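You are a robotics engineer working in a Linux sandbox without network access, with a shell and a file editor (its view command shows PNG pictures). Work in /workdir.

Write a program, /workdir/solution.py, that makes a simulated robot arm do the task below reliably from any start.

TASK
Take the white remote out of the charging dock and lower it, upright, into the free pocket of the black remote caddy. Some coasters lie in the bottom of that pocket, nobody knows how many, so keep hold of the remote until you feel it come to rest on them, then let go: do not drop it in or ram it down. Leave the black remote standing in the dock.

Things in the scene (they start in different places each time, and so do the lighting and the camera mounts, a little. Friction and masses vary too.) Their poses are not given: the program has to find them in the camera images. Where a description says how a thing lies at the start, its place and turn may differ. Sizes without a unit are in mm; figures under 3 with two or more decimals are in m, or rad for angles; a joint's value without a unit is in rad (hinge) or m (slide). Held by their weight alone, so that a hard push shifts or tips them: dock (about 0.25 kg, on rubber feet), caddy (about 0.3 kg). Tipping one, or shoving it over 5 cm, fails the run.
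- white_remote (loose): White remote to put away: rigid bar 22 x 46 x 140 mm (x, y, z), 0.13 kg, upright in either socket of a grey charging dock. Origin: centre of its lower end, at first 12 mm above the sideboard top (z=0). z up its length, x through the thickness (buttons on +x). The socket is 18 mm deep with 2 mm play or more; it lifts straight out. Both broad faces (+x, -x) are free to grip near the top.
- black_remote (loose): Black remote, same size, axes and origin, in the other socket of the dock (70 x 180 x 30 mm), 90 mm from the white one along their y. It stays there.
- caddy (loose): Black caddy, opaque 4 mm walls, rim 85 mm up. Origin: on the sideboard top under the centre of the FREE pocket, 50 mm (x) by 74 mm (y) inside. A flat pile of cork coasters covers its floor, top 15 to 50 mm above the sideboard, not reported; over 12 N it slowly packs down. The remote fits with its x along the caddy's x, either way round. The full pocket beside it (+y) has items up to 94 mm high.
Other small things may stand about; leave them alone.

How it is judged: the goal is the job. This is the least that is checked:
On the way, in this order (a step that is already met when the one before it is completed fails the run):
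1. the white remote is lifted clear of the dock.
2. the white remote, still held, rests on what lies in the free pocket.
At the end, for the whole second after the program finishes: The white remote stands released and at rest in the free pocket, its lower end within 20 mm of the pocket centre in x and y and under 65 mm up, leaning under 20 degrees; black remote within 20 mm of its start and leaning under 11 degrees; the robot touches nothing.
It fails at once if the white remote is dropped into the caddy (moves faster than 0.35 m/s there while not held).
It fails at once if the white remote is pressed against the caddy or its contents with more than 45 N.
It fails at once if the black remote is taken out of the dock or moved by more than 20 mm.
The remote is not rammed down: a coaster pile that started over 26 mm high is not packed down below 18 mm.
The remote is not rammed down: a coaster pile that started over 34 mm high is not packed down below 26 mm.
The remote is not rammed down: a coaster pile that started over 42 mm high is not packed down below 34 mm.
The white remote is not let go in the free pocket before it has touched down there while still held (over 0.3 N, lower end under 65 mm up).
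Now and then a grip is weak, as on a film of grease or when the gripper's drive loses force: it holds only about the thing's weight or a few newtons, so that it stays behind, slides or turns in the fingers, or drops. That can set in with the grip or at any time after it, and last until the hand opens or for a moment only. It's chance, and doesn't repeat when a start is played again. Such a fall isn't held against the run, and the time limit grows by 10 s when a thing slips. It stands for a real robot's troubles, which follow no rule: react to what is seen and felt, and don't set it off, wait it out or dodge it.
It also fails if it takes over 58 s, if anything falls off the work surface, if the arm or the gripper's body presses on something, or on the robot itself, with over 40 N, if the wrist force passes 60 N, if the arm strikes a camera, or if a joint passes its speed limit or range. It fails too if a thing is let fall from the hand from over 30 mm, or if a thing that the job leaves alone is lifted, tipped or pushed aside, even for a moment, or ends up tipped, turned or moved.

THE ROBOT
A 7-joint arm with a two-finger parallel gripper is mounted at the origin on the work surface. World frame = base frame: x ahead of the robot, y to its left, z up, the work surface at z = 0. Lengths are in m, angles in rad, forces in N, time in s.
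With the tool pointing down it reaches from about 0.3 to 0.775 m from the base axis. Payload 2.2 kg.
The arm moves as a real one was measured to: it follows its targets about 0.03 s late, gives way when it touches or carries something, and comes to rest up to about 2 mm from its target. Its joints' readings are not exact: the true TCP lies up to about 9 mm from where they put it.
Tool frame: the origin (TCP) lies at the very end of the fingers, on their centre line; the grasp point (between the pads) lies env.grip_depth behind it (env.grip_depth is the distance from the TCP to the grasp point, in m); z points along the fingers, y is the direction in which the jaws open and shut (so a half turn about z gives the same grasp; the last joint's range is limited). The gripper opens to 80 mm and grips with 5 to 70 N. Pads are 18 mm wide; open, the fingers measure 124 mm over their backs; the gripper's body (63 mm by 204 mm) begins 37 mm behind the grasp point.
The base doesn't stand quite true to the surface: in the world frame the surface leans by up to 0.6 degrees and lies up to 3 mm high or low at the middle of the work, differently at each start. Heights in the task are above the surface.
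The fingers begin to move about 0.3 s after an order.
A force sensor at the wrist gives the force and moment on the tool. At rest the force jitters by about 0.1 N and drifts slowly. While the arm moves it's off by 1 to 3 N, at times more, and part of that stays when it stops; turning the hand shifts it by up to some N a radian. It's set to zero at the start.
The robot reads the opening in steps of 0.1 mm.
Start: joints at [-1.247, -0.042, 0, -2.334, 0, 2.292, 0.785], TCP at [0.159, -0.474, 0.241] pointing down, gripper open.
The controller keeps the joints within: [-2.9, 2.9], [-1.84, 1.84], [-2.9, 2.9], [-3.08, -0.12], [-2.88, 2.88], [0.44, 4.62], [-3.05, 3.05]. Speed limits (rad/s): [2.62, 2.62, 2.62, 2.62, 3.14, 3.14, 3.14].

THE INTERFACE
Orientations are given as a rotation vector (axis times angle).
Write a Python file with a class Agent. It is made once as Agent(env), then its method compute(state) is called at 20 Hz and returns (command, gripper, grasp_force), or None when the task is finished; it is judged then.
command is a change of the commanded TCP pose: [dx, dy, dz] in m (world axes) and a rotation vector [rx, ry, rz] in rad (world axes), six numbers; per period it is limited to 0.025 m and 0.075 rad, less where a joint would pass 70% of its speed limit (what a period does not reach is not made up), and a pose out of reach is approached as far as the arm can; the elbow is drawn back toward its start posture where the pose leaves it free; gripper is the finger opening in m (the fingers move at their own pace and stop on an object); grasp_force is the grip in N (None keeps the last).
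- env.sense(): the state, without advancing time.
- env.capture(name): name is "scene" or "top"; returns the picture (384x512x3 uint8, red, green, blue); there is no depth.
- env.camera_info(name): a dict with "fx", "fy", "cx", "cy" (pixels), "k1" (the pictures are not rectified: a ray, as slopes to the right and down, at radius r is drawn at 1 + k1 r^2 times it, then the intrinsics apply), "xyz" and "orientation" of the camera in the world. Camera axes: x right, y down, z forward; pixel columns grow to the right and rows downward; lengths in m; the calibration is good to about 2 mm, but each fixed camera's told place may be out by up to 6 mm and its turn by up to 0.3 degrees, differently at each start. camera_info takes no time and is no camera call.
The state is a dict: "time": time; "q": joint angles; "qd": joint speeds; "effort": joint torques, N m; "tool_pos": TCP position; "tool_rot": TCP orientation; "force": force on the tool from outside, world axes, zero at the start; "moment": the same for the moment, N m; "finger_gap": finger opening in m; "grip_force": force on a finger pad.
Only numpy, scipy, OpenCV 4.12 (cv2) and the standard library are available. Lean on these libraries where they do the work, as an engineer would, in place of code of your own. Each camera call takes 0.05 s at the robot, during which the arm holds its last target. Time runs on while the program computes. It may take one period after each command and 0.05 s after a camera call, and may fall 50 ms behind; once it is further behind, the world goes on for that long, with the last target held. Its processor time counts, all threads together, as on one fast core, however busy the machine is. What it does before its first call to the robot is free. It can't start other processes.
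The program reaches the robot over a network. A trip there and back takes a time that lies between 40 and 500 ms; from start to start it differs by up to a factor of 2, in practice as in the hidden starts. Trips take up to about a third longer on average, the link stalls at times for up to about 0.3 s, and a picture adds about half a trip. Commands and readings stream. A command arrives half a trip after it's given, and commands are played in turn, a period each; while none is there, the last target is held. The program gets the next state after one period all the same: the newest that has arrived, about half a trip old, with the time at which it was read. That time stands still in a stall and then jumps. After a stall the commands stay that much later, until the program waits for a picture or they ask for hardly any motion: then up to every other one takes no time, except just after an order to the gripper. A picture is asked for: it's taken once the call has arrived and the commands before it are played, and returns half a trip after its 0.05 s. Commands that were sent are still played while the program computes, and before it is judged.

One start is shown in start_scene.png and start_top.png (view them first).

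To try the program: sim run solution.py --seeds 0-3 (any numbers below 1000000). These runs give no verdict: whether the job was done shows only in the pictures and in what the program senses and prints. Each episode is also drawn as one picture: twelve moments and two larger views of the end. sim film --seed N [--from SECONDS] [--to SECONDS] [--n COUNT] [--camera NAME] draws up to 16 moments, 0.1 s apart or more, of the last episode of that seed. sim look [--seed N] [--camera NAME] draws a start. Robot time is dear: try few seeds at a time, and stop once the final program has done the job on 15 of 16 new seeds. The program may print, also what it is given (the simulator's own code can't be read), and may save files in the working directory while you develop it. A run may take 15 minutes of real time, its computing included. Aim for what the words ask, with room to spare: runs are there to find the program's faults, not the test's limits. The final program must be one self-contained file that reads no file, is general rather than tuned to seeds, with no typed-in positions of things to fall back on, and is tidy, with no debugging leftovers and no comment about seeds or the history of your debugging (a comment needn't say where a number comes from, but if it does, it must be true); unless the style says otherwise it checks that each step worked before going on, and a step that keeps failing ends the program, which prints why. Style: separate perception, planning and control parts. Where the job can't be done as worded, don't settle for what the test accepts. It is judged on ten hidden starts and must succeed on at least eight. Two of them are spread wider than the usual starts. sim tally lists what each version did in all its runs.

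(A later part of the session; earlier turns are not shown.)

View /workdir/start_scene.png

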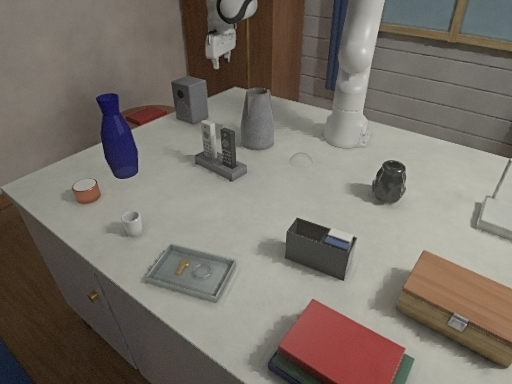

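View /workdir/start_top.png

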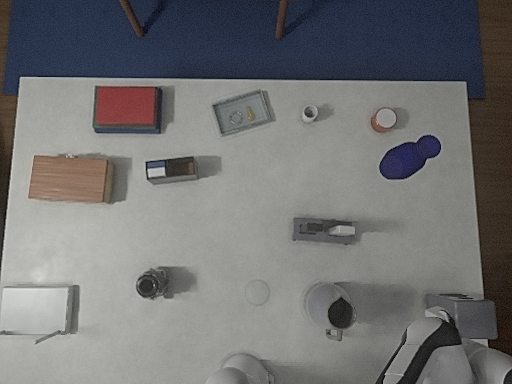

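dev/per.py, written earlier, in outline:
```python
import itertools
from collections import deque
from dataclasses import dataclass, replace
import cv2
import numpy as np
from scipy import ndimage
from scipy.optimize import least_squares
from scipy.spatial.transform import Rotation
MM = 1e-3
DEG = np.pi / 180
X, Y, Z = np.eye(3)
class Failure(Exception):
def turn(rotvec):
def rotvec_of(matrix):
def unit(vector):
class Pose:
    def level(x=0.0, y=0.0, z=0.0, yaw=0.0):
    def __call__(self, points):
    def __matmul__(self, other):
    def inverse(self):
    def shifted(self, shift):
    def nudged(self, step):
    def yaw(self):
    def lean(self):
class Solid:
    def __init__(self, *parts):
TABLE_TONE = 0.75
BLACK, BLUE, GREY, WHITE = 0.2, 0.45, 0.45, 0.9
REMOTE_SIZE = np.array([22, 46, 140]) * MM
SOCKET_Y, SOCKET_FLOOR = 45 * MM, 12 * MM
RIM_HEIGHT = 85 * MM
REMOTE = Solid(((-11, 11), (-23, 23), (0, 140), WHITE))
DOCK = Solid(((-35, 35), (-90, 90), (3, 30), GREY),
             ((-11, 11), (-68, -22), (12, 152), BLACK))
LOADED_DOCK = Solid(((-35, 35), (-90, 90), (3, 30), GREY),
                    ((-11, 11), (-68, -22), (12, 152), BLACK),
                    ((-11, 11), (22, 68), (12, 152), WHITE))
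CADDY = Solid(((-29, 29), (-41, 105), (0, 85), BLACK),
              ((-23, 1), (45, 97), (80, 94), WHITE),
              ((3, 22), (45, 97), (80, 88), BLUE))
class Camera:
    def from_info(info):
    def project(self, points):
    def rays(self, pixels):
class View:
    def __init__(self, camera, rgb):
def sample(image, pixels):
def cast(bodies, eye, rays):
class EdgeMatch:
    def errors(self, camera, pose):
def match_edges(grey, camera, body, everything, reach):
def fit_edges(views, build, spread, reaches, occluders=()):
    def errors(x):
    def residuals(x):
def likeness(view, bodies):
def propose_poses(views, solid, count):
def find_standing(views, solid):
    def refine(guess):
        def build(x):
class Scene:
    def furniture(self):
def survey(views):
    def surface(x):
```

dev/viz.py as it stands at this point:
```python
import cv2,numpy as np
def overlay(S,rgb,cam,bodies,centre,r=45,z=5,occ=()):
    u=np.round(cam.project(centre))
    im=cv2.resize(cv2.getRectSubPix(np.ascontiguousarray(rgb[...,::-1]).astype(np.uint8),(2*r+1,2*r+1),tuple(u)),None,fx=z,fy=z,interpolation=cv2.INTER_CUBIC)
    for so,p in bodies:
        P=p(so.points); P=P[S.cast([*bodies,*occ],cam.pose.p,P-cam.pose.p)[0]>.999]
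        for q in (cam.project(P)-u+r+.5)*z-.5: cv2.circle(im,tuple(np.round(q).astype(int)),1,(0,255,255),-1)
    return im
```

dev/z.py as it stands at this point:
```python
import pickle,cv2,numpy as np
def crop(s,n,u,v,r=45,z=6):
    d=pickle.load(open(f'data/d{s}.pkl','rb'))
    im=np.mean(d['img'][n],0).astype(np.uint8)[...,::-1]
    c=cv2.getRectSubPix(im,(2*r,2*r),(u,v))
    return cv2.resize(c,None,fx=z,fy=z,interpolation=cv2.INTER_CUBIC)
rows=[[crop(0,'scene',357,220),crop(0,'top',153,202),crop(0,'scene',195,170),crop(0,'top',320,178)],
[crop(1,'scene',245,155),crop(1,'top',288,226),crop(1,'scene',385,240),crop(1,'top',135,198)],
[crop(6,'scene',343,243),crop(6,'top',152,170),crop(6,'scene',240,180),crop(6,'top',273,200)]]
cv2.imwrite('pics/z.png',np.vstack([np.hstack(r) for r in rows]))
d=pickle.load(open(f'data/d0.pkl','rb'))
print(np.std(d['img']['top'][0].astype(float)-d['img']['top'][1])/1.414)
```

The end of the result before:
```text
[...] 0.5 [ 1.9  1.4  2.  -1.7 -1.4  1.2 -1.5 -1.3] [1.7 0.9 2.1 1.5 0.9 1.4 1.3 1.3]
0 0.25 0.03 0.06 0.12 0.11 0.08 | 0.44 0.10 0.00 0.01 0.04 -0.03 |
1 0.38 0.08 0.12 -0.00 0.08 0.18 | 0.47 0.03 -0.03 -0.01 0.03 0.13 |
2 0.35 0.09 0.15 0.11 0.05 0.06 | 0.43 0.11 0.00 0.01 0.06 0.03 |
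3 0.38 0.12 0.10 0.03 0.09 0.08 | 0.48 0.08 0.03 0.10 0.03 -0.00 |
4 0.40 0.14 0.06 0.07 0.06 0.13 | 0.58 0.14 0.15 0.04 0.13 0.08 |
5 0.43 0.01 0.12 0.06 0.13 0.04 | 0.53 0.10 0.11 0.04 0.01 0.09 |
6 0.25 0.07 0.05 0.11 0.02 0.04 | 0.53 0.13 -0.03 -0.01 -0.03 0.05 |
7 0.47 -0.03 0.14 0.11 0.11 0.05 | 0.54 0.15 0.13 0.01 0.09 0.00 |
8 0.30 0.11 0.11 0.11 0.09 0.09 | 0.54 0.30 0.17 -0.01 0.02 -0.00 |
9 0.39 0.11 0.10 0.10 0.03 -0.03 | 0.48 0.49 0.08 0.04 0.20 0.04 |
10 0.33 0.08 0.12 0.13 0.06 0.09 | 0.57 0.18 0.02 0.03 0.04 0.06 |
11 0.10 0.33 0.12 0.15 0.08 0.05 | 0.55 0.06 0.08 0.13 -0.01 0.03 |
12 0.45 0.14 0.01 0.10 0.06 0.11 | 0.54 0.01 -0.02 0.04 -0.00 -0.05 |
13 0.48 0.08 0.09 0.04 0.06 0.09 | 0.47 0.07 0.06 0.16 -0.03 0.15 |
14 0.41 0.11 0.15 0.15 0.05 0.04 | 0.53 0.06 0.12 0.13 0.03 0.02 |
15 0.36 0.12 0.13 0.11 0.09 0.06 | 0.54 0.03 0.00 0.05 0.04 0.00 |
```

```bash
cd /workdir; cat > dev/exp1_tail.py <<'E'

import pickle,time
PERIOD=0.05
class Agent:
    def __init__(s, env):
        s.env=env; s.log=[]; s.pics=[]; s.tag=''
        s.state=env.sense(); s.target=s.tool; s.gap=0.08; s.f=20
        s.g=s.run()
    @property
    def tool(s): return Pose(np.array(s.state['tool_pos']),turn(s.state['tool_rot']))
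    def compute(s,st):
        s.state=st; s.log.append((s.tag,s.target.p,st))
        c=next(s.g,None)
        if c is None: pickle.dump(dict(log=s.log,pics=s.pics,scene=[(p.p,p.R) for p in (s.sc.dock,s.sc.caddy,s.sc.remote,*[c.pose for c in s.sc.cameras])],info={n:s.env.camera_info(n) for n in('scene','top')}),open('/workdir/data/new.pkl','wb'))
        return c
    def step(s,pose=None):
        pose=pose or s.target
        c=np.r_[pose.p-s.target.p,rotvec_of(pose.R@s.target.R.T)]; s.target=pose
        yield c,s.gap,s.f
    def wait(s,t):
        for i in range(round(t/PERIOD)): yield from s.step()
    def move(s,g,v=0.35,w=1.2):
        a=s.target; d=np.r_[g.p-a.p,rotvec_of(g.R@a.R.T)]
        T=max(1.57*np.linalg.norm(d[:3])/v,1.57*np.linalg.norm(d[3:])/w,np.sqrt(4.9*np.linalg.norm(d[:3])/1.0),.1)
        n=int(np.ceil(T/PERIOD))
        for i in range(1,n+1): yield from s.step(a.nudged(d*(1-np.cos(np.pi*i/n))/2))
    def snap(s,name):
        ims=[s.env.capture(n) for n in('scene','top')]; s.state=s.env.sense(); s.pics.append((name,ims,s.state)); return ims
    def run(s):
        ims=s.snap('start')
        s.sc=sc=survey([View(Camera.from_info(s.env.camera_info(n)),im) for n,im in zip(('scene','top'),ims)])
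        def down(yaw):
            yaw=(yaw+np.pi/2)%np.pi-np.pi/2
            return turn((yaw+np.pi/2)*Z)@np.diag([1.,-1,-1])
        R=down(sc.remote.yaw); top=sc.remote(np.array([0,0,.14]))
        s.tag='up';yield from s.move(s.target.shifted(.09*Z))
        s.tag='over';yield from s.move(Pose(np.array([*top[:2],.33]),turn(0*Z)@down(-.01)@turn(np.pi/2*Z)))
        yield from s.move(Pose(top+.025*Z,R)); yield from s.wait(.8); s.snap('hover')
        s.tag='down';yield from s.move(Pose(top-.031*Z,R),.1); yield from s.wait(1); s.snap('around')
        s.tag='soft'; s.gap=0; s.f=5; yield from s.wait(2.5); s.snap('soft')
        s.tag='side+'; yield from s.move(s.target.shifted(R[:,1]*.003)); yield from s.wait(1)
        s.tag='side-'; yield from s.move(s.target.shifted(R[:,1]*-.006)); yield from s.wait(1)
        s.tag='side0'; yield from s.move(s.target.shifted(R[:,1]*.003)); yield from s.wait(1)
        s.tag='firm'; s.f=30; yield from s.wait(1.2); s.snap('firm')
        s.tag='lift'; yield from s.move(s.target.shifted(.04*Z),.1); yield from s.wait(1); s.snap('lift')
        yield from s.move(s.target.shifted(.13*Z))
        s.tag='carry'; R=down(sc.caddy.yaw)
        yield from s.move(Pose(np.array([*sc.caddy.p[:2],s.target.p[2]]),R))
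        yield from s.move(Pose(sc.caddy.p+(.109+.13)*Z,R)); yield from s.wait(1); s.snap('above')
        yield from s.move(Pose(sc.caddy.p+(.109+.095)*Z,R)); yield from s.wait(1); s.snap('rim')
        s.tag='enter';yield from s.move(Pose(sc.caddy.p+(.109+.06)*Z,R),.05); yield from s.wait(1)
        s.tag='touch'; f0=s.state['force'][2]
        for i in range(200):
            yield from s.step(s.target.shifted(-.0003*Z))
            if s.state['force'][2]-f0>5: break
        s.tag='rest'; yield from s.wait(1.5); s.snap('rest')
        s.tag='open'; s.gap=.06; yield from s.wait(1.5)
        s.tag='away'; yield from s.move(s.target.shifted(.1*Z)); yield from s.wait(1); s.snap('end')
E
cat dev/per.py dev/exp1_tail.py > dev/exp1.py; for s in 0 1 8; do sim run dev/exp1.py --seeds $s; mv data/new.pkl data/e$s.pkl; done; ls pics
```

```text
seed 0: ran (40.34 s, 0.57 s of it while the program computed)
  peaks (forces smoothed over 0.04 s; joint_speed as a share of its limit): {'wrist_N': 6.73, 'joint_speed': 0.36}
  printed:
    Q 0.25 0.44
seed 0 drawn, picture: /workdir/pics/film_43_0.png
1 run
seed 1: ran (39.74 s, 0.54 s of it while the program computed)
  peaks (forces smoothed over 0.04 s; joint_speed as a share of its limit): {'wrist_N': 5.91, 'joint_speed': 0.37}
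  printed:
    Q 0.37 0.47
seed 1 drawn, picture: /workdir/pics/film_44_1.png
1 run
seed 8: ran (40.8 s, 0.54 s of it while the program computed)
  peaks (forces smoothed over 0.04 s; joint_speed as a share of its limit): {'wrist_N': 4.55, 'joint_speed': 0.37}
  printed:
    Q 0.30 0.53
seed 8 drawn, picture: /workdir/pics/film_45_8.png
1 run
film_43_0.png
film_44_1.png
film_45_8.png
look_1.png
look_2.png
m_scene.png
m_top.png
z.png
```

View /workdir/pics/film_43_0.png

```bash
cd /workdir; cat > dev/t6.py <<'E'
import sys,pickle,time; sys.path.insert(0,'dev')
import per as S
from per import *
from viz import *
np.set_printoptions(precision=2,suppress=True,linewidth=200)
rows=[]
for s in (0,1,8):
    d=pickle.load(open(f'data/e{s}.pkl','rb'))
    cams=[replace(Camera.from_info(d['info'][n]),pose=Pose(*d['scene'][3+k])) for k,n in enumerate(('scene','top'))]
    row=[]
    for name,k in (('hover',0),('hover',1),('around',0),('lift',0),('above',0),('above',1)):
        _,ims,st=[p for p in d['pics'] if p[0]==name][0]
        T=Pose(st['tool_pos'],turn(st['tool_rot']))
        g=st['finger_gap']*500
        H=Solid(((-9,9),(g,g+10),(-18,0),1),((-9,9),(-g-10,-g),(-18,0),1),((-31,31),(-102,102),(-110,-46),1))
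        row.append(overlay(S,ims[k],cams[k],[(H,T)],T.p,r=60,z=3))
    rows.append(np.hstack(row))
cv2.imwrite('pics/z.png',np.vstack(rows))
d=pickle.load(open(f'data/e0.pkl','rb'))
for i,(tag,tp,st) in enumerate(d['log']):
    if i%4==0 or tag in('soft',) and i%2==0: print(tag,'%.2f'%st['time'],(st['tool_pos']-tp)*1e3,'z%.1f'%(st['tool_pos'][2]*1e3),st['force'],st['moment'],'%.1f %.1f'%(st['finger_gap']*1e3,st['grip_force']))
E
python3 dev/t6.py
```

View /workdir/pics/z.png

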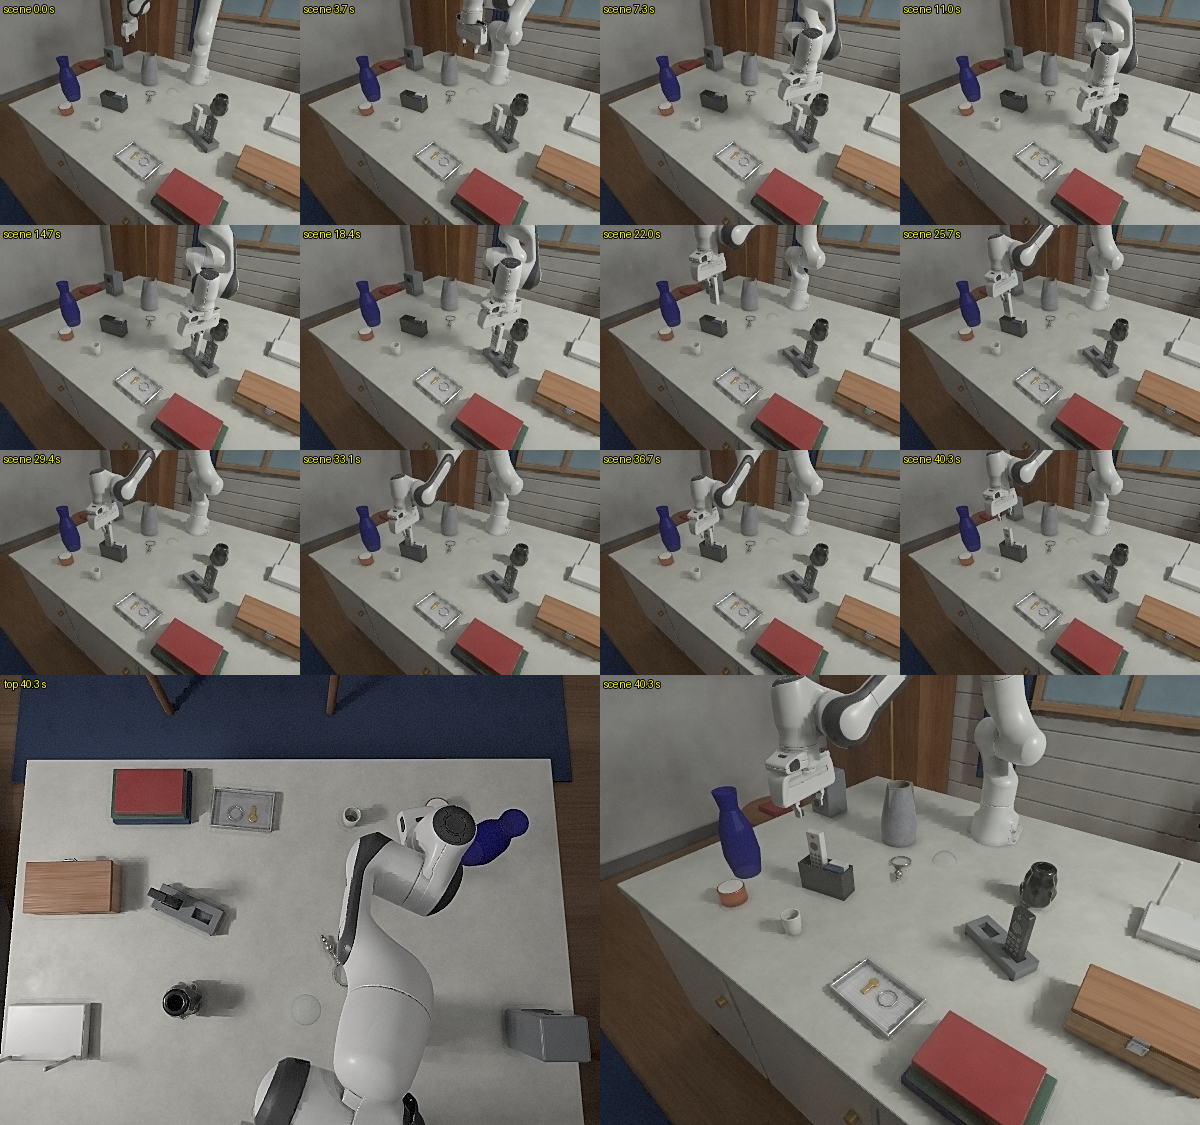

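```text
 0.00 [0. 0. 0.] z240.9 [0. 0. 0.] [-0. -0. -0.] 80.5 0.0
up 0.99 [  0.33  -0.99 -14.35] z243.5 [ 0.12  0.2  -2.05] [-0.01 -0.02  0.01] 80.5 0.0
up 1.20 [  0.44  -1.3  -16.67] z279.3 [ 0.71  0.58 -0.66] [-0.01 -0.01  0.  ] 80.1 0.0
up 1.40 [ 0.13 -0.38 -8.11] z318.3 [-0.05  0.96  0.11] [0.01 0.01 0.  ] 80.0 0.0
over 1.59 [-0.5  -1.94  1.43] z332.3 [-0.08 -0.17  0.81] [-0.03  0.01  0.  ] 80.0 0.0
over 1.79 [-3.18 -8.51 -1.16] z329.7 [-0.89 -0.51 -0.67] [-0.07  0.04  0.  ] 80.0 0.0
over 2.00 [ -4.49 -11.6    0.33] z331.2 [-0.77 -0.38  0.09] [-0.03  0.05  0.  ] 80.0 0.0
over 2.19 [ -6.77 -16.94   0.07] z330.9 [-1.54 -0.46 -0.24] [-0.06  0.06 -0.01] 80.0 0.0
over 2.40 [ -7.13 -19.17   0.22] z331.0 [-1.53 -0.46 -0.7 ] [-0.04  0.07  0.  ] 80.0 0.0
over 2.59 [ -9.31 -23.82   0.14] z330.8 [-2.95 -0.57 -0.04] [-0.03  0.1   0.01] 80.0 0.0
over 2.80 [ -9.57 -23.67   0.27] z330.9 [-2.09 -0.51 -1.24] [-0.04  0.13  0.  ] 80.0 0.0
over 3.00 [-10.31 -24.68   0.27] z330.8 [-4.14 -2.06  0.39] [-0.03  0.14  0.01] 80.0 0.0
over 3.20 [-10.96 -25.05   0.23] z330.7 [-4.65 -1.3  -0.23] [-0.03  0.18  0.02] 80.0 0.0
over 3.40 [-12.73 -24.36  -0.49] z329.9 [-5.64 -1.66  0.31] [-0.04  0.21  0.03] 80.0 0.0
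over 3.59 [-14.42 -25.73   0.41] z330.7 [-5.89 -0.84 -0.02] [-0.03  0.21  0.03] 80.0 0.0
over 3.80 [-12.13 -21.76  -0.38] z329.9 [-5.53 -2.28  0.51] [-0.08  0.22  0.04] 80.0 0.0
over 3.99 [-12.37 -21.32  -0.29] z329.9 [-6.79 -1.25  0.58] [-0.07  0.25  0.04] 80.0 0.0
over 4.20 [ -9.74 -16.59  -0.55] z329.6 [-6.17 -3.25  0.7 ] [-0.08  0.25  0.05] 80.0 0.0
over 4.39 [ -8.73 -14.9   -0.53] z329.5 [-7.75 -2.05 -0.24] [-0.08  0.25  0.05] 80.0 0.0
over 4.60 [-5.38 -9.39 -0.78] z329.2 [-6.92 -2.74 -0.09] [-0.08  0.27  0.06] 80.0 0.0
over 4.80 [-3.11 -5.1  -0.91] z329.1 [-7.75 -3.39 -0.49] [-0.08  0.28  0.06] 80.0 0.0
over 4.99 [-0.75 -1.17 -0.66] z329.3 [-7.23 -3.33 -0.06] [-0.08  0.28  0.07] 80.0 0.0
over 5.19 [-0.16 -0.42  5.44] z328.8 [-7.91 -4.5   0.67] [-0.14  0.28  0.04] 80.0 0.0
over 5.39 [-0.84 -0.23 10.75] z315.4 [-8.3  -3.83 -0.09] [-0.15  0.29  0.05] 80.0 0.0
over 5.59 [-0.84 -0.28 13.29] z290.4 [-9.22 -5.14  1.02] [-0.2   0.33  0.06] 80.0 0.0
over 5.80 [-1.09 -0.28 12.75] z258.2 [-8.14 -7.59  0.55] [-0.26  0.33  0.08] 80.0 0.0
over 5.99 [-1.04 -0.42 12.38] z227.6 [-7.42 -8.35  0.4 ] [-0.33  0.32  0.1 ] 80.0 0.0
over 6.20 [-0.97 -0.54  7.76] z199.3 [ -7.96 -10.37   0.15] [-0.37  0.31  0.12] 80.0 0.0
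over 6.40 [-0.7  -0.68  3.11] z181.7 [ -7.61 -11.04  -0.7 ] [-0.39  0.3   0.13] 80.0 0.0
over 6.59 [-0.32 -0.96 -0.38] z176.5 [ -7.23 -11.11   0.05] [-0.4   0.27  0.14] 80.0 0.0
over 6.80 [-0.18 -1.01 -0.76] z176.1 [ -7.41 -10.9   -0.02] [-0.39  0.29  0.13] 80.0 0.0
over 7.00 [-0.11 -1.1  -0.61] z176.3 [ -7.45 -10.81   0.03] [-0.38  0.3   0.13] 80.0 0.0
over 7.19 [-0.13 -1.05 -0.66] z176.2 [ -7.37 -10.89   0.08] [-0.38  0.3   0.12] 80.0 0.0
down 7.63 [-0.13 -1.04  1.06] z176.3 [ -7.29 -10.93  -0.02] [-0.38  0.29  0.13] 80.0 0.0
down 7.84 [-0.66 -1.29  8.34] z171.2 [ -7.1  -10.99   1.13] [-0.4   0.3   0.13] 80.0 0.0
down 8.04 [-0.81 -0.89  7.73] z151.8 [ -7.31 -10.98  -0.26] [-0.4   0.29  0.13] 80.0 0.0
down 8.23 [-0.74 -0.92  6.48] z133.9 [ -7.47 -11.23   0.39] [-0.41  0.3   0.12] 80.0 0.0
down 8.44 [-0.45 -0.85  0.54] z121.4 [ -7.58 -11.31  -0.39] [-0.4   0.3   0.13] 80.0 0.0
down 8.63 [-0.21 -0.96 -0.45] z120.5 [ -7.2  -11.25  -0.21] [-0.4   0.3   0.13] 80.0 0.0
down 8.84 [-0.11 -1.12 -0.6 ] z120.3 [ -7.23 -11.08  -0.02] [-0.39  0.3   0.13] 80.0 0.0
down 9.03 [-0.18 -0.95 -0.54] z120.4 [ -7.29 -11.2    0.14] [-0.39  0.29  0.13] 80.0 0.0
down 9.24 [-0.13 -1.03 -0.56] z120.3 [ -7.37 -11.2    0.05] [-0.39  0.3   0.14] 80.0 0.0
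down 9.44 [-0.14 -0.98 -0.55] z120.4 [ -7.39 -11.16   0.22] [-0.39  0.3   0.12] 80.0 0.0
soft 9.84 [-0.13 -0.99 -0.55] z120.4 [ -7.33 -11.32   0.18] [-0.39  0.3   0.14] 80.0 0.0
soft 9.93 [-0.08 -1.1  -0.55] z120.3 [ -7.21 -11.37   0.11] [-0.4   0.3   0.14] 80.0 0.0
soft 10.04 [-0.12 -1.01 -0.55] z120.3 [ -7.49 -11.27   0.15] [-0.39  0.31  0.13] 80.0 0.0
soft 10.13 [-0.15 -0.92 -0.54] z120.4 [ -7.28 -11.26   0.17] [-0.39  0.31  0.12] 77.8 0.0
soft 10.23 [-0.12 -0.99 -0.54] z120.4 [ -7.43 -11.27   0.17] [-0.4   0.3   0.13] 69.1 0.0
soft 10.33 [-0.1  -1.02 -0.54] z120.4 [ -7.27 -11.28   0.06] [-0.4   0.3   0.13] 59.4 0.0
soft 10.44 [-0.11 -0.99 -0.54] z120.4 [ -7.35 -11.17   0.23] [-0.4   0.3   0.13] 48.5 0.0
soft 10.54 [-0.12 -0.97 -0.54] z120.4 [ -7.26 -11.23   0.14] [-0.39  0.29  0.13] 38.5 0.0
soft 10.64 [-0.1  -0.99 -0.53] z120.4 [ -7.35 -11.34   0.08] [-0.39  0.3   0.14] 28.5 0.0
soft 10.72 [-0.14 -0.88 -0.51] z120.4 [ -7.77 -11.16   0.05] [-0.3   0.41  0.13] 22.4 4.9
soft 10.83 [-0.22 -0.73 -0.52] z120.4 [ -7.78 -11.18   0.3 ] [-0.37  0.4   0.13] 22.4 4.9
soft 10.94 [-0.19 -0.8  -0.53] z120.4 [ -7.67 -11.03   0.29] [-0.33  0.4   0.13] 22.4 4.9
soft 11.03 [-0.2  -0.78 -0.53] z120.4 [ -7.74 -11.05   0.29] [-0.34  0.39  0.13] 22.4 4.9
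soft 11.13 [-0.21 -0.78 -0.53] z120.4 [ -7.66 -11.15   0.19] [-0.34  0.39  0.13] 22.4 4.9
soft 11.24 [-0.21 -0.78 -0.53] z120.4 [ -7.68 -10.99   0.1 ] [-0.34  0.39  0.12] 22.4 4.9
soft 11.33 [-0.21 -0.78 -0.54] z120.4 [ -7.78 -11.01   0.22] [-0.34  0.4   0.13] 22.4 4.9
soft 11.44 [-0.21 -0.78 -0.54] z120.4 [ -7.76 -11.04   0.17] [-0.34  0.39  0.13] 22.4 4.9
soft 11.53 [-0.22 -0.78 -0.54] z120.4 [ -7.8  -11.03   0.33] [-0.34  0.4   0.13] 22.4 4.9
soft 11.63 [-0.22 -0.78 -0.55] z120.4 [ -7.82 -11.05   0.29] [-0.33  0.4   0.12] 22.4 4.9
soft 11.73 [-0.22 -0.78 -0.55] z120.4 [ -7.65 -10.96   0.12] [-0.33  0.39  0.13] 22.4 4.9
soft 11.83 [-0.22 -0.78 -0.55] z120.3 [ -7.74 -10.97   0.12] [-0.33  0.4   0.13] 22.4 4.9
soft 11.93 [-0.23 -0.78 -0.55] z120.3 [ -7.69 -11.     0.16] [-0.34  0.4   0.13] 22.4 4.9
soft 12.03 [-0.23 -0.78 -0.55] z120.3 [ -7.67 -11.04   0.11] [-0.33  0.39  0.13] 22.4 4.9
soft 12.14 [-0.23 -0.78 -0.56] z120.3 [ -7.71 -10.95   0.07] [-0.33  0.39  0.13] 22.4 4.9
soft 12.23 [-0.23 -0.78 -0.56] z120.3 [ -7.68 -10.89   0.11] [-0.33  0.4   0.13] 22.4 4.9
side+ 12.58 [-2.2   0.09 -0.56] z120.3 [ -7.82 -10.48   0.07] [-0.25  0.42  0.13] 22.4 4.9
side+ 12.77 [-1.11 -1.79 -0.39] z120.5 [ -8.08 -10.63  -0.82] [-0.2   0.57  0.16] 22.5 5.0
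side+ 12.97 [-1.24 -1.2  -0.32] z120.6 [ -7.51 -11.11  -1.11] [-0.32  0.41  0.13] 22.4 4.9
side+ 13.18 [-1.28 -1.15 -0.35] z120.5 [ -7.6  -10.96  -0.87] [-0.34  0.41  0.14] 22.4 4.9
side+ 13.38 [-1.26 -1.19 -0.36] z120.5 [ -7.66 -11.02  -0.91] [-0.33  0.44  0.14] 22.4 4.9
side+ 13.57 [-1.26 -1.19 -0.36] z120.5 [ -7.71 -11.11  -0.89] [-0.33  0.44  0.15] 22.4 4.9
side- 13.78 [ 3.08 -2.89 -0.39] z120.5 [ -7.11 -11.81   0.13] [-0.52  0.29  0.13] 22.3 4.9
side- 13.98 [-0.23 -0.33 -0.48] z120.4 [ -7.53 -10.89  -0.59] [-0.39  0.22  0.12] 21.9 5.0
side- 14.18 [-0.05 -0.77 -0.51] z120.4 [ -7.5  -10.73  -0.7 ] [-0.28  0.33  0.13] 21.9 5.0
side- 14.38 [-0.07 -0.74 -0.52] z120.4 [ -7.59 -10.81  -0.51] [-0.28  0.35  0.13] 21.9 5.0
side- 14.57 [-0.07 -0.73 -0.53] z120.4 [ -7.6  -10.88  -0.34] [-0.29  0.35  0.14] 21.9 5.0
side- 14.78 [-0.08 -0.72 -0.53] z120.4 [ -7.7  -10.86  -0.26] [-0.28  0.37  0.13] 21.9 5.0
side0 14.98 [-2.59  0.24 -0.51] z120.4 [ -8.14 -10.24  -1.19] [-0.19  0.41  0.14] 21.9 5.0
side0 15.18 [-1.22 -1.38 -0.36] z120.5 [ -7.66 -10.87  -1.6 ] [-0.36  0.33  0.13] 21.9 5.0
side0 15.38 [-1.25 -1.36 -0.42] z120.5 [ -7.47 -11.16  -1.69] [-0.37  0.29  0.13] 21.9 5.0
side0 15.57 [-1.23 -1.39 -0.42] z120.5 [ -7.48 -11.1   -1.5 ] [-0.34  0.32  0.13] 21.9 5.0
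side0 15.78 [-1.24 -1.38 -0.42] z120.5 [ -7.33 -11.03  -1.66] [-0.34  0.31  0.13] 21.9 5.0
side0 15.98 [-1.24 -1.37 -0.43] z120.5 [ -7.37 -10.92  -1.67] [-0.34  0.31  0.14] 21.9 5.0
firm 16.18 [-1.24 -1.38 -0.43] z120.5 [ -7.46 -11.02  -1.68] [-0.35  0.3   0.14] 21.8 30.0
firm 16.38 [-1.24 -1.38 -0.43] z120.5 [ -7.45 -10.99  -1.59] [-0.34  0.3   0.14] 21.8 30.0
firm 16.58 [-1.24 -1.38 -0.43] z120.5 [ -7.42 -10.97  -1.58] [-0.34  0.3   0.13] 21.8 30.0
firm 16.78 [-1.24 -1.38 -0.43] z120.5 [ -7.43 -11.01  -1.65] [-0.34  0.3   0.14] 21.8 30.0
firm 16.98 [-1.24 -1.37 -0.43] z120.5 [ -7.43 -10.99  -1.66] [-0.34  0.3   0.14] 21.8 30.0
firm 17.18 [-1.24 -1.38 -0.43] z120.5 [ -7.44 -11.02  -1.64] [-0.35  0.3   0.13] 21.8 30.0
lift 17.66 [-0.86 -1.05 -8.28] z121.3 [ -8.54 -10.69  -3.27] [-0.34  0.59  0.15] 21.8 30.0
lift 17.87 [-0.5 -0.5 -9.9] z138.1 [ -7.64 -10.35  -2.63] [-0.32  0.5   0.14] 21.8 30.0
lift 18.07 [-0.09 -1.24 -3.18] z157.1 [ -7.38 -10.6   -1.17] [-0.41  0.31  0.12] 21.8 30.0
lift 18.27 [-0.42 -1.12 -0.67] z160.2 [ -7.42 -11.17  -2.28] [-0.41  0.31  0.13] 21.8 30.0
lift 18.38 [-0.4  -1.2  -0.72] z160.2 [ -7.35 -11.22  -2.  ] [-0.41  0.3   0.12] 21.8 30.0
lift 18.67 [-0.4  -1.2  -0.72] z160.2 [ -7.36 -11.29  -2.07] [-0.42  0.31  0.13] 21.8 30.0
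lift 18.86 [-0.4  -1.2  -0.72] z160.2 [ -7.25 -11.17  -1.99] [-0.4   0.3   0.13] 21.8 30.0
lift 19.05 [-0.41 -1.2  -0.72] z160.2 [ -7.15 -11.34  -2.02] [-0.41  0.3   0.13] 21.8 30.0
lift 19.51 [ -0.18  -1.1  -10.88] z161.0 [ -7.2  -11.36  -3.44] [-0.4   0.31  0.12] 21.8 30.0
lift 19.71 [  1.18  -0.65 -20.61] z192.6 [ -7.19 -11.29  -3.18] [-0.38  0.25  0.12] 21.8 30.0
lift 19.91 [ -0.1   -1.07 -18.38] z243.6 [ -7.66 -11.61  -2.06] [-0.39  0.31  0.12] 21.8 30.0
lift 20.11 [-0.   -1.11 -5.79] z283.9 [ -6.61 -11.93  -0.51] [-0.4   0.29  0.13] 21.8 30.0
carry 20.30 [-1.58  3.54  0.36] z291.3 [ -7.38 -10.41  -1.48] [-0.33  0.31  0.13] 21.8 30.0
carry 20.49 [-2.41 14.27 -1.77] z289.1 [-7.96 -9.98 -2.04] [-0.26  0.29  0.12] 21.8 30.0
carry 20.71 [-3.12 16.9  -0.92] z290.0 [ -6.92 -10.88  -2.75] [-0.33  0.3   0.12] 21.8 30.0
carry 20.91 [-4.08 21.72 -1.21] z289.7 [ -6.7  -11.57  -2.71] [-0.36  0.27  0.13] 21.8 30.0
carry 21.11 [-5.38 24.11 -1.1 ] z289.8 [ -4.58 -11.32  -0.96] [-0.4   0.24  0.13] 21.8 30.0
carry 21.31 [-7.18 24.67 -0.7 ] z290.2 [ -6.42 -11.98  -2.07] [-0.42  0.27  0.13] 21.8 30.0
carry 21.51 [-6.68 23.42 -1.9 ] z289.0 [ -5.99 -12.31  -2.79] [-0.45  0.24  0.12] 21.8 30.0
carry 21.71 [-6.5  20.55 -1.49] z289.4 [ -5.26 -13.62  -2.11] [-0.49  0.21  0.13] 21.8 30.0
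carry 21.91 [-5.44 16.2  -2.01] z288.9 [ -4.19 -13.83  -0.46] [-0.54  0.18  0.13] 21.8 30.0
carry 22.10 [-4.55 11.32 -1.93] z289.0 [ -3.91 -14.79  -0.97] [-0.59  0.17  0.14] 21.8 30.0
carry 22.15 [-6.45 21.89 -1.92] z289.0 [ -3.87 -14.04  -2.29] [-0.57  0.17  0.13] 21.8 30.0
carry 22.50 [-1.35  9.69  3.15] z289.8 [ -3.72 -11.89  -1.25] [-0.3   0.11  0.15] 21.8 30.0
carry 22.70 [-1.61 -3.7  27.59] z288.2 [ -4.41 -14.78  -1.49] [-0.65  0.28  0.12] 21.8 30.0
carry 22.91 [-0.56  1.44 29.91] z268.8 [ -4.04 -13.11   0.26] [-0.47  0.16  0.15] 21.8 30.0
carry 23.11 [-0.59 -0.76 -0.52] z237.3 [ -4.32 -13.65  -3.26] [-0.55  0.18  0.14] 21.8 30.0
carry 23.30 [ 0.17 -0.15 -2.04] z235.8 [ -3.73 -13.55  -1.44] [-0.51  0.16  0.14] 21.8 30.0
carry 23.51 [ 0.   -0.52 -1.41] z236.4 [ -3.7  -13.52  -1.74] [-0.53  0.15  0.13] 21.8 30.0
carry 23.71 [-0.02 -0.32 -1.85] z236.0 [ -3.92 -13.97  -1.85] [-0.52  0.18  0.14] 21.8 30.0
carry 23.91 [-0.11 -0.38 -2.01] z235.8 [ -3.65 -13.96  -1.88] [-0.52  0.16  0.14] 21.8 30.0
carry 24.60 [-0.12 -0.25  6.73] z235.8 [ -3.59 -13.74  -1.72] [-0.52  0.16  0.14] 21.8 30.0
carry 24.80 [-1.22  0.26 16.89] z223.8 [ -4.55 -13.7   -0.31] [-0.5   0.18  0.14] 21.8 30.0
carry 24.99 [-0.39 -0.27 -3.98] z198.8 [ -3.88 -14.31  -3.94] [-0.53  0.15  0.14] 21.8 30.0
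carry 25.20 [ 0.39 -0.57 -0.61] z202.2 [ -3.77 -13.83  -1.06] [-0.52  0.16  0.14] 21.8 30.0
carry 25.39 [-0.28 -0.25 -1.16] z201.7 [ -3.68 -13.72  -1.93] [-0.52  0.15  0.14] 21.8 30.0
carry 25.59 [-0.32 -0.24 -1.3 ] z201.5 [ -3.63 -13.72  -1.79] [-0.53  0.16  0.14] 21.8 30.0
carry 25.78 [-0.35 -0.22 -1.41] z201.4 [ -3.69 -13.6   -1.67] [-0.52  0.17  0.13] 21.8 30.0
enter 26.40 [-0.39 -0.2  -0.84] z201.3 [ -3.78 -13.9   -1.71] [-0.53  0.17  0.14] 21.8 30.0
enter 26.59 [-0.77  0.01  2.82] z199.6 [ -4.14 -13.92  -1.2 ] [-0.52  0.18  0.15] 21.8 30.0
enter 26.80 [-0.71 -0.07  2.52] z190.3 [ -4.07 -13.9   -1.56] [-0.53  0.16  0.13] 21.8 30.0
enter 26.92 [-0.69 -0.04  6.58] z184.6 [ -3.78 -13.5   -1.89] [-0.52  0.16  0.15] 21.8 30.0
enter 27.20 [-0.43 -0.26  7.72] z178.3 [ -3.8  -13.8   -1.08] [-0.53  0.15  0.13] 21.8 30.0
enter 27.40 [-0.85  0.02  3.18] z171.0 [ -3.73 -13.62  -1.76] [-0.51  0.17  0.13] 21.8 30.0
enter 27.60 [-0.45 -0.21 -1.32] z166.5 [ -3.71 -13.7   -1.33] [-0.53  0.13  0.14] 21.8 30.0
enter 27.79 [-0.42 -0.2  -1.33] z166.5 [ -3.86 -13.59  -1.77] [-0.51  0.18  0.14] 21.8 30.0
enter 27.99 [-0.43 -0.21 -1.37] z166.4 [ -3.95 -13.66  -1.64] [-0.51  0.17  0.14] 21.8 30.0
enter 28.19 [-0.44 -0.2  -1.39] z166.4 [ -4.03 -13.71  -1.59] [-0.52  0.17  0.14] 21.8 30.0
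enter 28.39 [-0.44 -0.2  -1.41] z166.4 [ -3.97 -13.64  -1.65] [-0.52  0.17  0.14] 21.8 30.0
touch 28.42 [-0.44 -0.21 -0.21] z166.4 [ -4.05 -13.56  -1.49] [-0.52  0.18  0.14] 21.8 30.0
touch 28.79 [-0.45 -0.2   0.96] z166.4 [ -3.83 -13.64  -1.54] [-0.52  0.16  0.14] 21.8 30.0
touch 29.00 [-0.67 -0.09  1.23] z165.4 [ -3.61 -13.8   -1.42] [-0.53  0.17  0.14] 21.8 30.0
touch 29.20 [-0.6  -0.14  1.08] z164.1 [ -3.75 -14.08  -1.64] [-0.52  0.17  0.14] 21.8 30.0
touch 29.40 [-0.62 -0.11  1.17] z163.0 [ -3.89 -13.88  -1.7 ] [-0.52  0.16  0.14] 21.8 30.0
touch 29.60 [-0.61 -0.12  1.12] z161.7 [ -3.98 -13.69  -1.96] [-0.52  0.17  0.14] 21.8 30.0
touch 29.79 [-0.62 -0.12  1.2 ] z160.6 [ -3.85 -13.37  -1.8 ] [-0.51  0.17  0.13] 21.8 30.0
touch 29.99 [-0.62 -0.12  1.19] z159.4 [ -3.76 -13.4   -1.8 ] [-0.51  0.17  0.14] 21.8 30.0
touch 30.15 [-0.62 -0.12  1.44] z158.5 [ -3.82 -13.79  -1.49] [-0.51  0.16  0.14] 21.8 30.0
touch 30.40 [-0.62 -0.12  1.14] z157.0 [ -3.46 -13.72  -1.72] [-0.52  0.15  0.15] 21.8 30.0
touch 30.60 [-0.62 -0.12  1.15] z155.8 [ -3.54 -13.89  -1.54] [-0.52  0.15  0.14] 21.8 30.0
touch 30.79 [-0.62 -0.13  1.2 ] z154.6 [ -3.77 -13.54  -1.4 ] [-0.52  0.17  0.15] 21.8 30.0
touch 31.00 [-0.62 -0.13  1.15] z153.4 [ -3.79 -13.84  -1.44] [-0.52  0.16  0.13] 21.8 30.0
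touch 31.20 [-0.62 -0.13  1.15] z152.2 [ -3.62 -13.72  -1.57] [-0.52  0.16  0.14] 21.8 30.0
touch 31.39 [-0.62 -0.13  1.2 ] z151.0 [ -3.75 -13.75  -1.63] [-0.52  0.16  0.14] 21.8 30.0
touch 31.59 [-0.62 -0.13  1.2 ] z149.8 [ -3.83 -13.74  -1.63] [-0.53  0.17  0.14] 21.8 30.0
touch 31.79 [-0.62 -0.13  1.21] z148.6 [ -3.73 -13.63  -1.62] [-0.52  0.16  0.14] 21.8 30.0
touch 31.82 [-0.62 -0.13  2.26] z148.5 [ -3.55 -13.71  -1.46] [-0.53  0.17  0.14] 21.8 30.0
touch 32.19 [-0.62 -0.13  1.21] z146.2 [ -3.76 -13.75  -1.55] [-0.52  0.16  0.14] 21.8 30.0
touch 32.40 [-0.62 -0.14  1.16] z145.0 [ -3.73 -13.48  -1.62] [-0.51  0.16  0.14] 21.8 30.0
touch 32.59 [-0.62 -0.13  1.21] z143.8 [ -3.82 -14.06  -1.61] [-0.53  0.16  0.14] 21.8 30.0
touch 32.78 [-0.62 -0.13  1.26] z142.7 [ -3.84 -13.9   -1.24] [-0.53  0.18  0.14] 21.8 30.0
touch 33.00 [-0.62 -0.13  1.17] z141.4 [ -4.   -13.82  -1.3 ] [-0.52  0.17  0.13] 21.8 30.0
touch 33.20 [-0.62 -0.14  1.17] z140.2 [ -3.65 -13.7   -1.47] [-0.52  0.16  0.14] 21.8 30.0
touch 33.40 [-0.55 -0.24  1.74] z139.5 [ -3.65 -13.6   -0.36] [-0.49  0.19  0.14] 21.8 30.0
touch 33.59 [-0.53 -0.32  2.85] z139.5 [ -4.05 -13.54   1.65] [-0.46  0.3   0.14] 21.8 30.0
touch 33.80 [-0.51 -0.39  3.97] z139.4 [ -4.42 -13.53   3.8 ] [-0.4   0.44  0.16] 21.8 30.0
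rest 33.99 [-0.5  -0.44  3.9 ] z139.3 [ -4.98 -13.48   5.87] [-0.34  0.57  0.15] 21.8 30.0
rest 34.19 [-0.49 -0.45  3.88] z139.3 [ -5.19 -13.32   6.59] [-0.32  0.61  0.15] 21.8 30.0
rest 34.39 [-0.49 -0.46  3.89] z139.3 [ -5.23 -13.32   6.63] [-0.32  0.61  0.16] 21.8 30.0
rest 34.59 [-0.49 -0.45  3.88] z139.3 [ -5.22 -13.37   6.56] [-0.32  0.61  0.16] 21.8 30.0
rest 34.79 [-0.5  -0.45  3.88] z139.3 [ -5.22 -13.21   6.61] [-0.32  0.62  0.16] 21.8 30.0
rest 35.00 [-0.5  -0.46  3.88] z139.3 [ -5.16 -13.36   6.59] [-0.32  0.62  0.16] 21.8 30.0
rest 35.19 [-0.5  -0.46  3.88] z139.3 [ -5.13 -13.34   6.6 ] [-0.32  0.61  0.16] 21.8 30.0
open 35.67 [-0.5  -0.46  3.88] z139.3 [ -5.14 -13.46   6.66] [-0.33  0.61  0.16] 21.8 30.0
open 35.88 [-0.5  -0.46  3.88] z139.3 [ -5.21 -13.44   6.55] [-0.32  0.62  0.16] 21.8 30.0
open 36.08 [-0.49 -0.13 -0.52] z134.9 [ -3.75 -13.52  -0.35] [-0.5   0.17  0.15] 33.5 0.0
open 36.27 [-0.17 -0.35 -0.53] z134.9 [ -3.54 -13.67   0.14] [-0.51  0.15  0.13] 52.5 0.0
open 36.48 [-0.16 -0.36 -0.5 ] z134.9 [ -3.62 -13.71  -0.2 ] [-0.5   0.17  0.14] 59.9 0.0
open 36.67 [-0.16 -0.36 -0.5 ] z134.9 [ -3.59 -13.67  -0.02] [-0.5   0.16  0.13] 60.0 0.0
open 36.88 [-0.15 -0.35 -0.5 ] z134.9 [ -3.69 -13.55  -0.12] [-0.5   0.17  0.14] 60.0 0.0
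open 37.08 [-0.15 -0.35 -0.5 ] z134.9 [ -3.65 -13.69  -0.06] [-0.51  0.16  0.13] 60.0 0.0
away 37.28 [  0.62  -0.73 -15.33] z138.9 [ -3.43 -14.1   -2.37] [-0.52  0.15  0.14] 60.0 0.0
away 37.48 [  0.96  -0.82 -20.28] z176.3 [ -4.06 -14.47  -1.45] [-0.52  0.14  0.13] 60.0 0.0
away 37.67 [ 0.   -0.29 -9.56] z220.9 [ -3.82 -14.31   0.78] [-0.52  0.17  0.14] 60.0 0.0
away 37.88 [-0.14 -0.25  2.  ] z237.4 [ -3.41 -13.89   0.96] [-0.52  0.13  0.13] 60.0 0.0
away 38.08 [-0.59 -0.14 -0.71] z234.7 [ -3.83 -13.67   0.17] [-0.51  0.16  0.14] 60.0 0.0
away 38.27 [-0.48 -0.17 -0.6 ] z234.8 [ -3.71 -13.88  -0.14] [-0.52  0.17  0.14] 60.0 0.0
away 38.48 [-0.48 -0.17 -0.6 ] z234.8 [ -3.58 -13.8   -0.11] [-0.52  0.16  0.14] 60.0 0.0
away 38.68 [-0.48 -0.17 -0.6 ] z234.8 [ -3.54 -13.89   0.  ] [-0.52  0.17  0.13] 60.0 0.0
```

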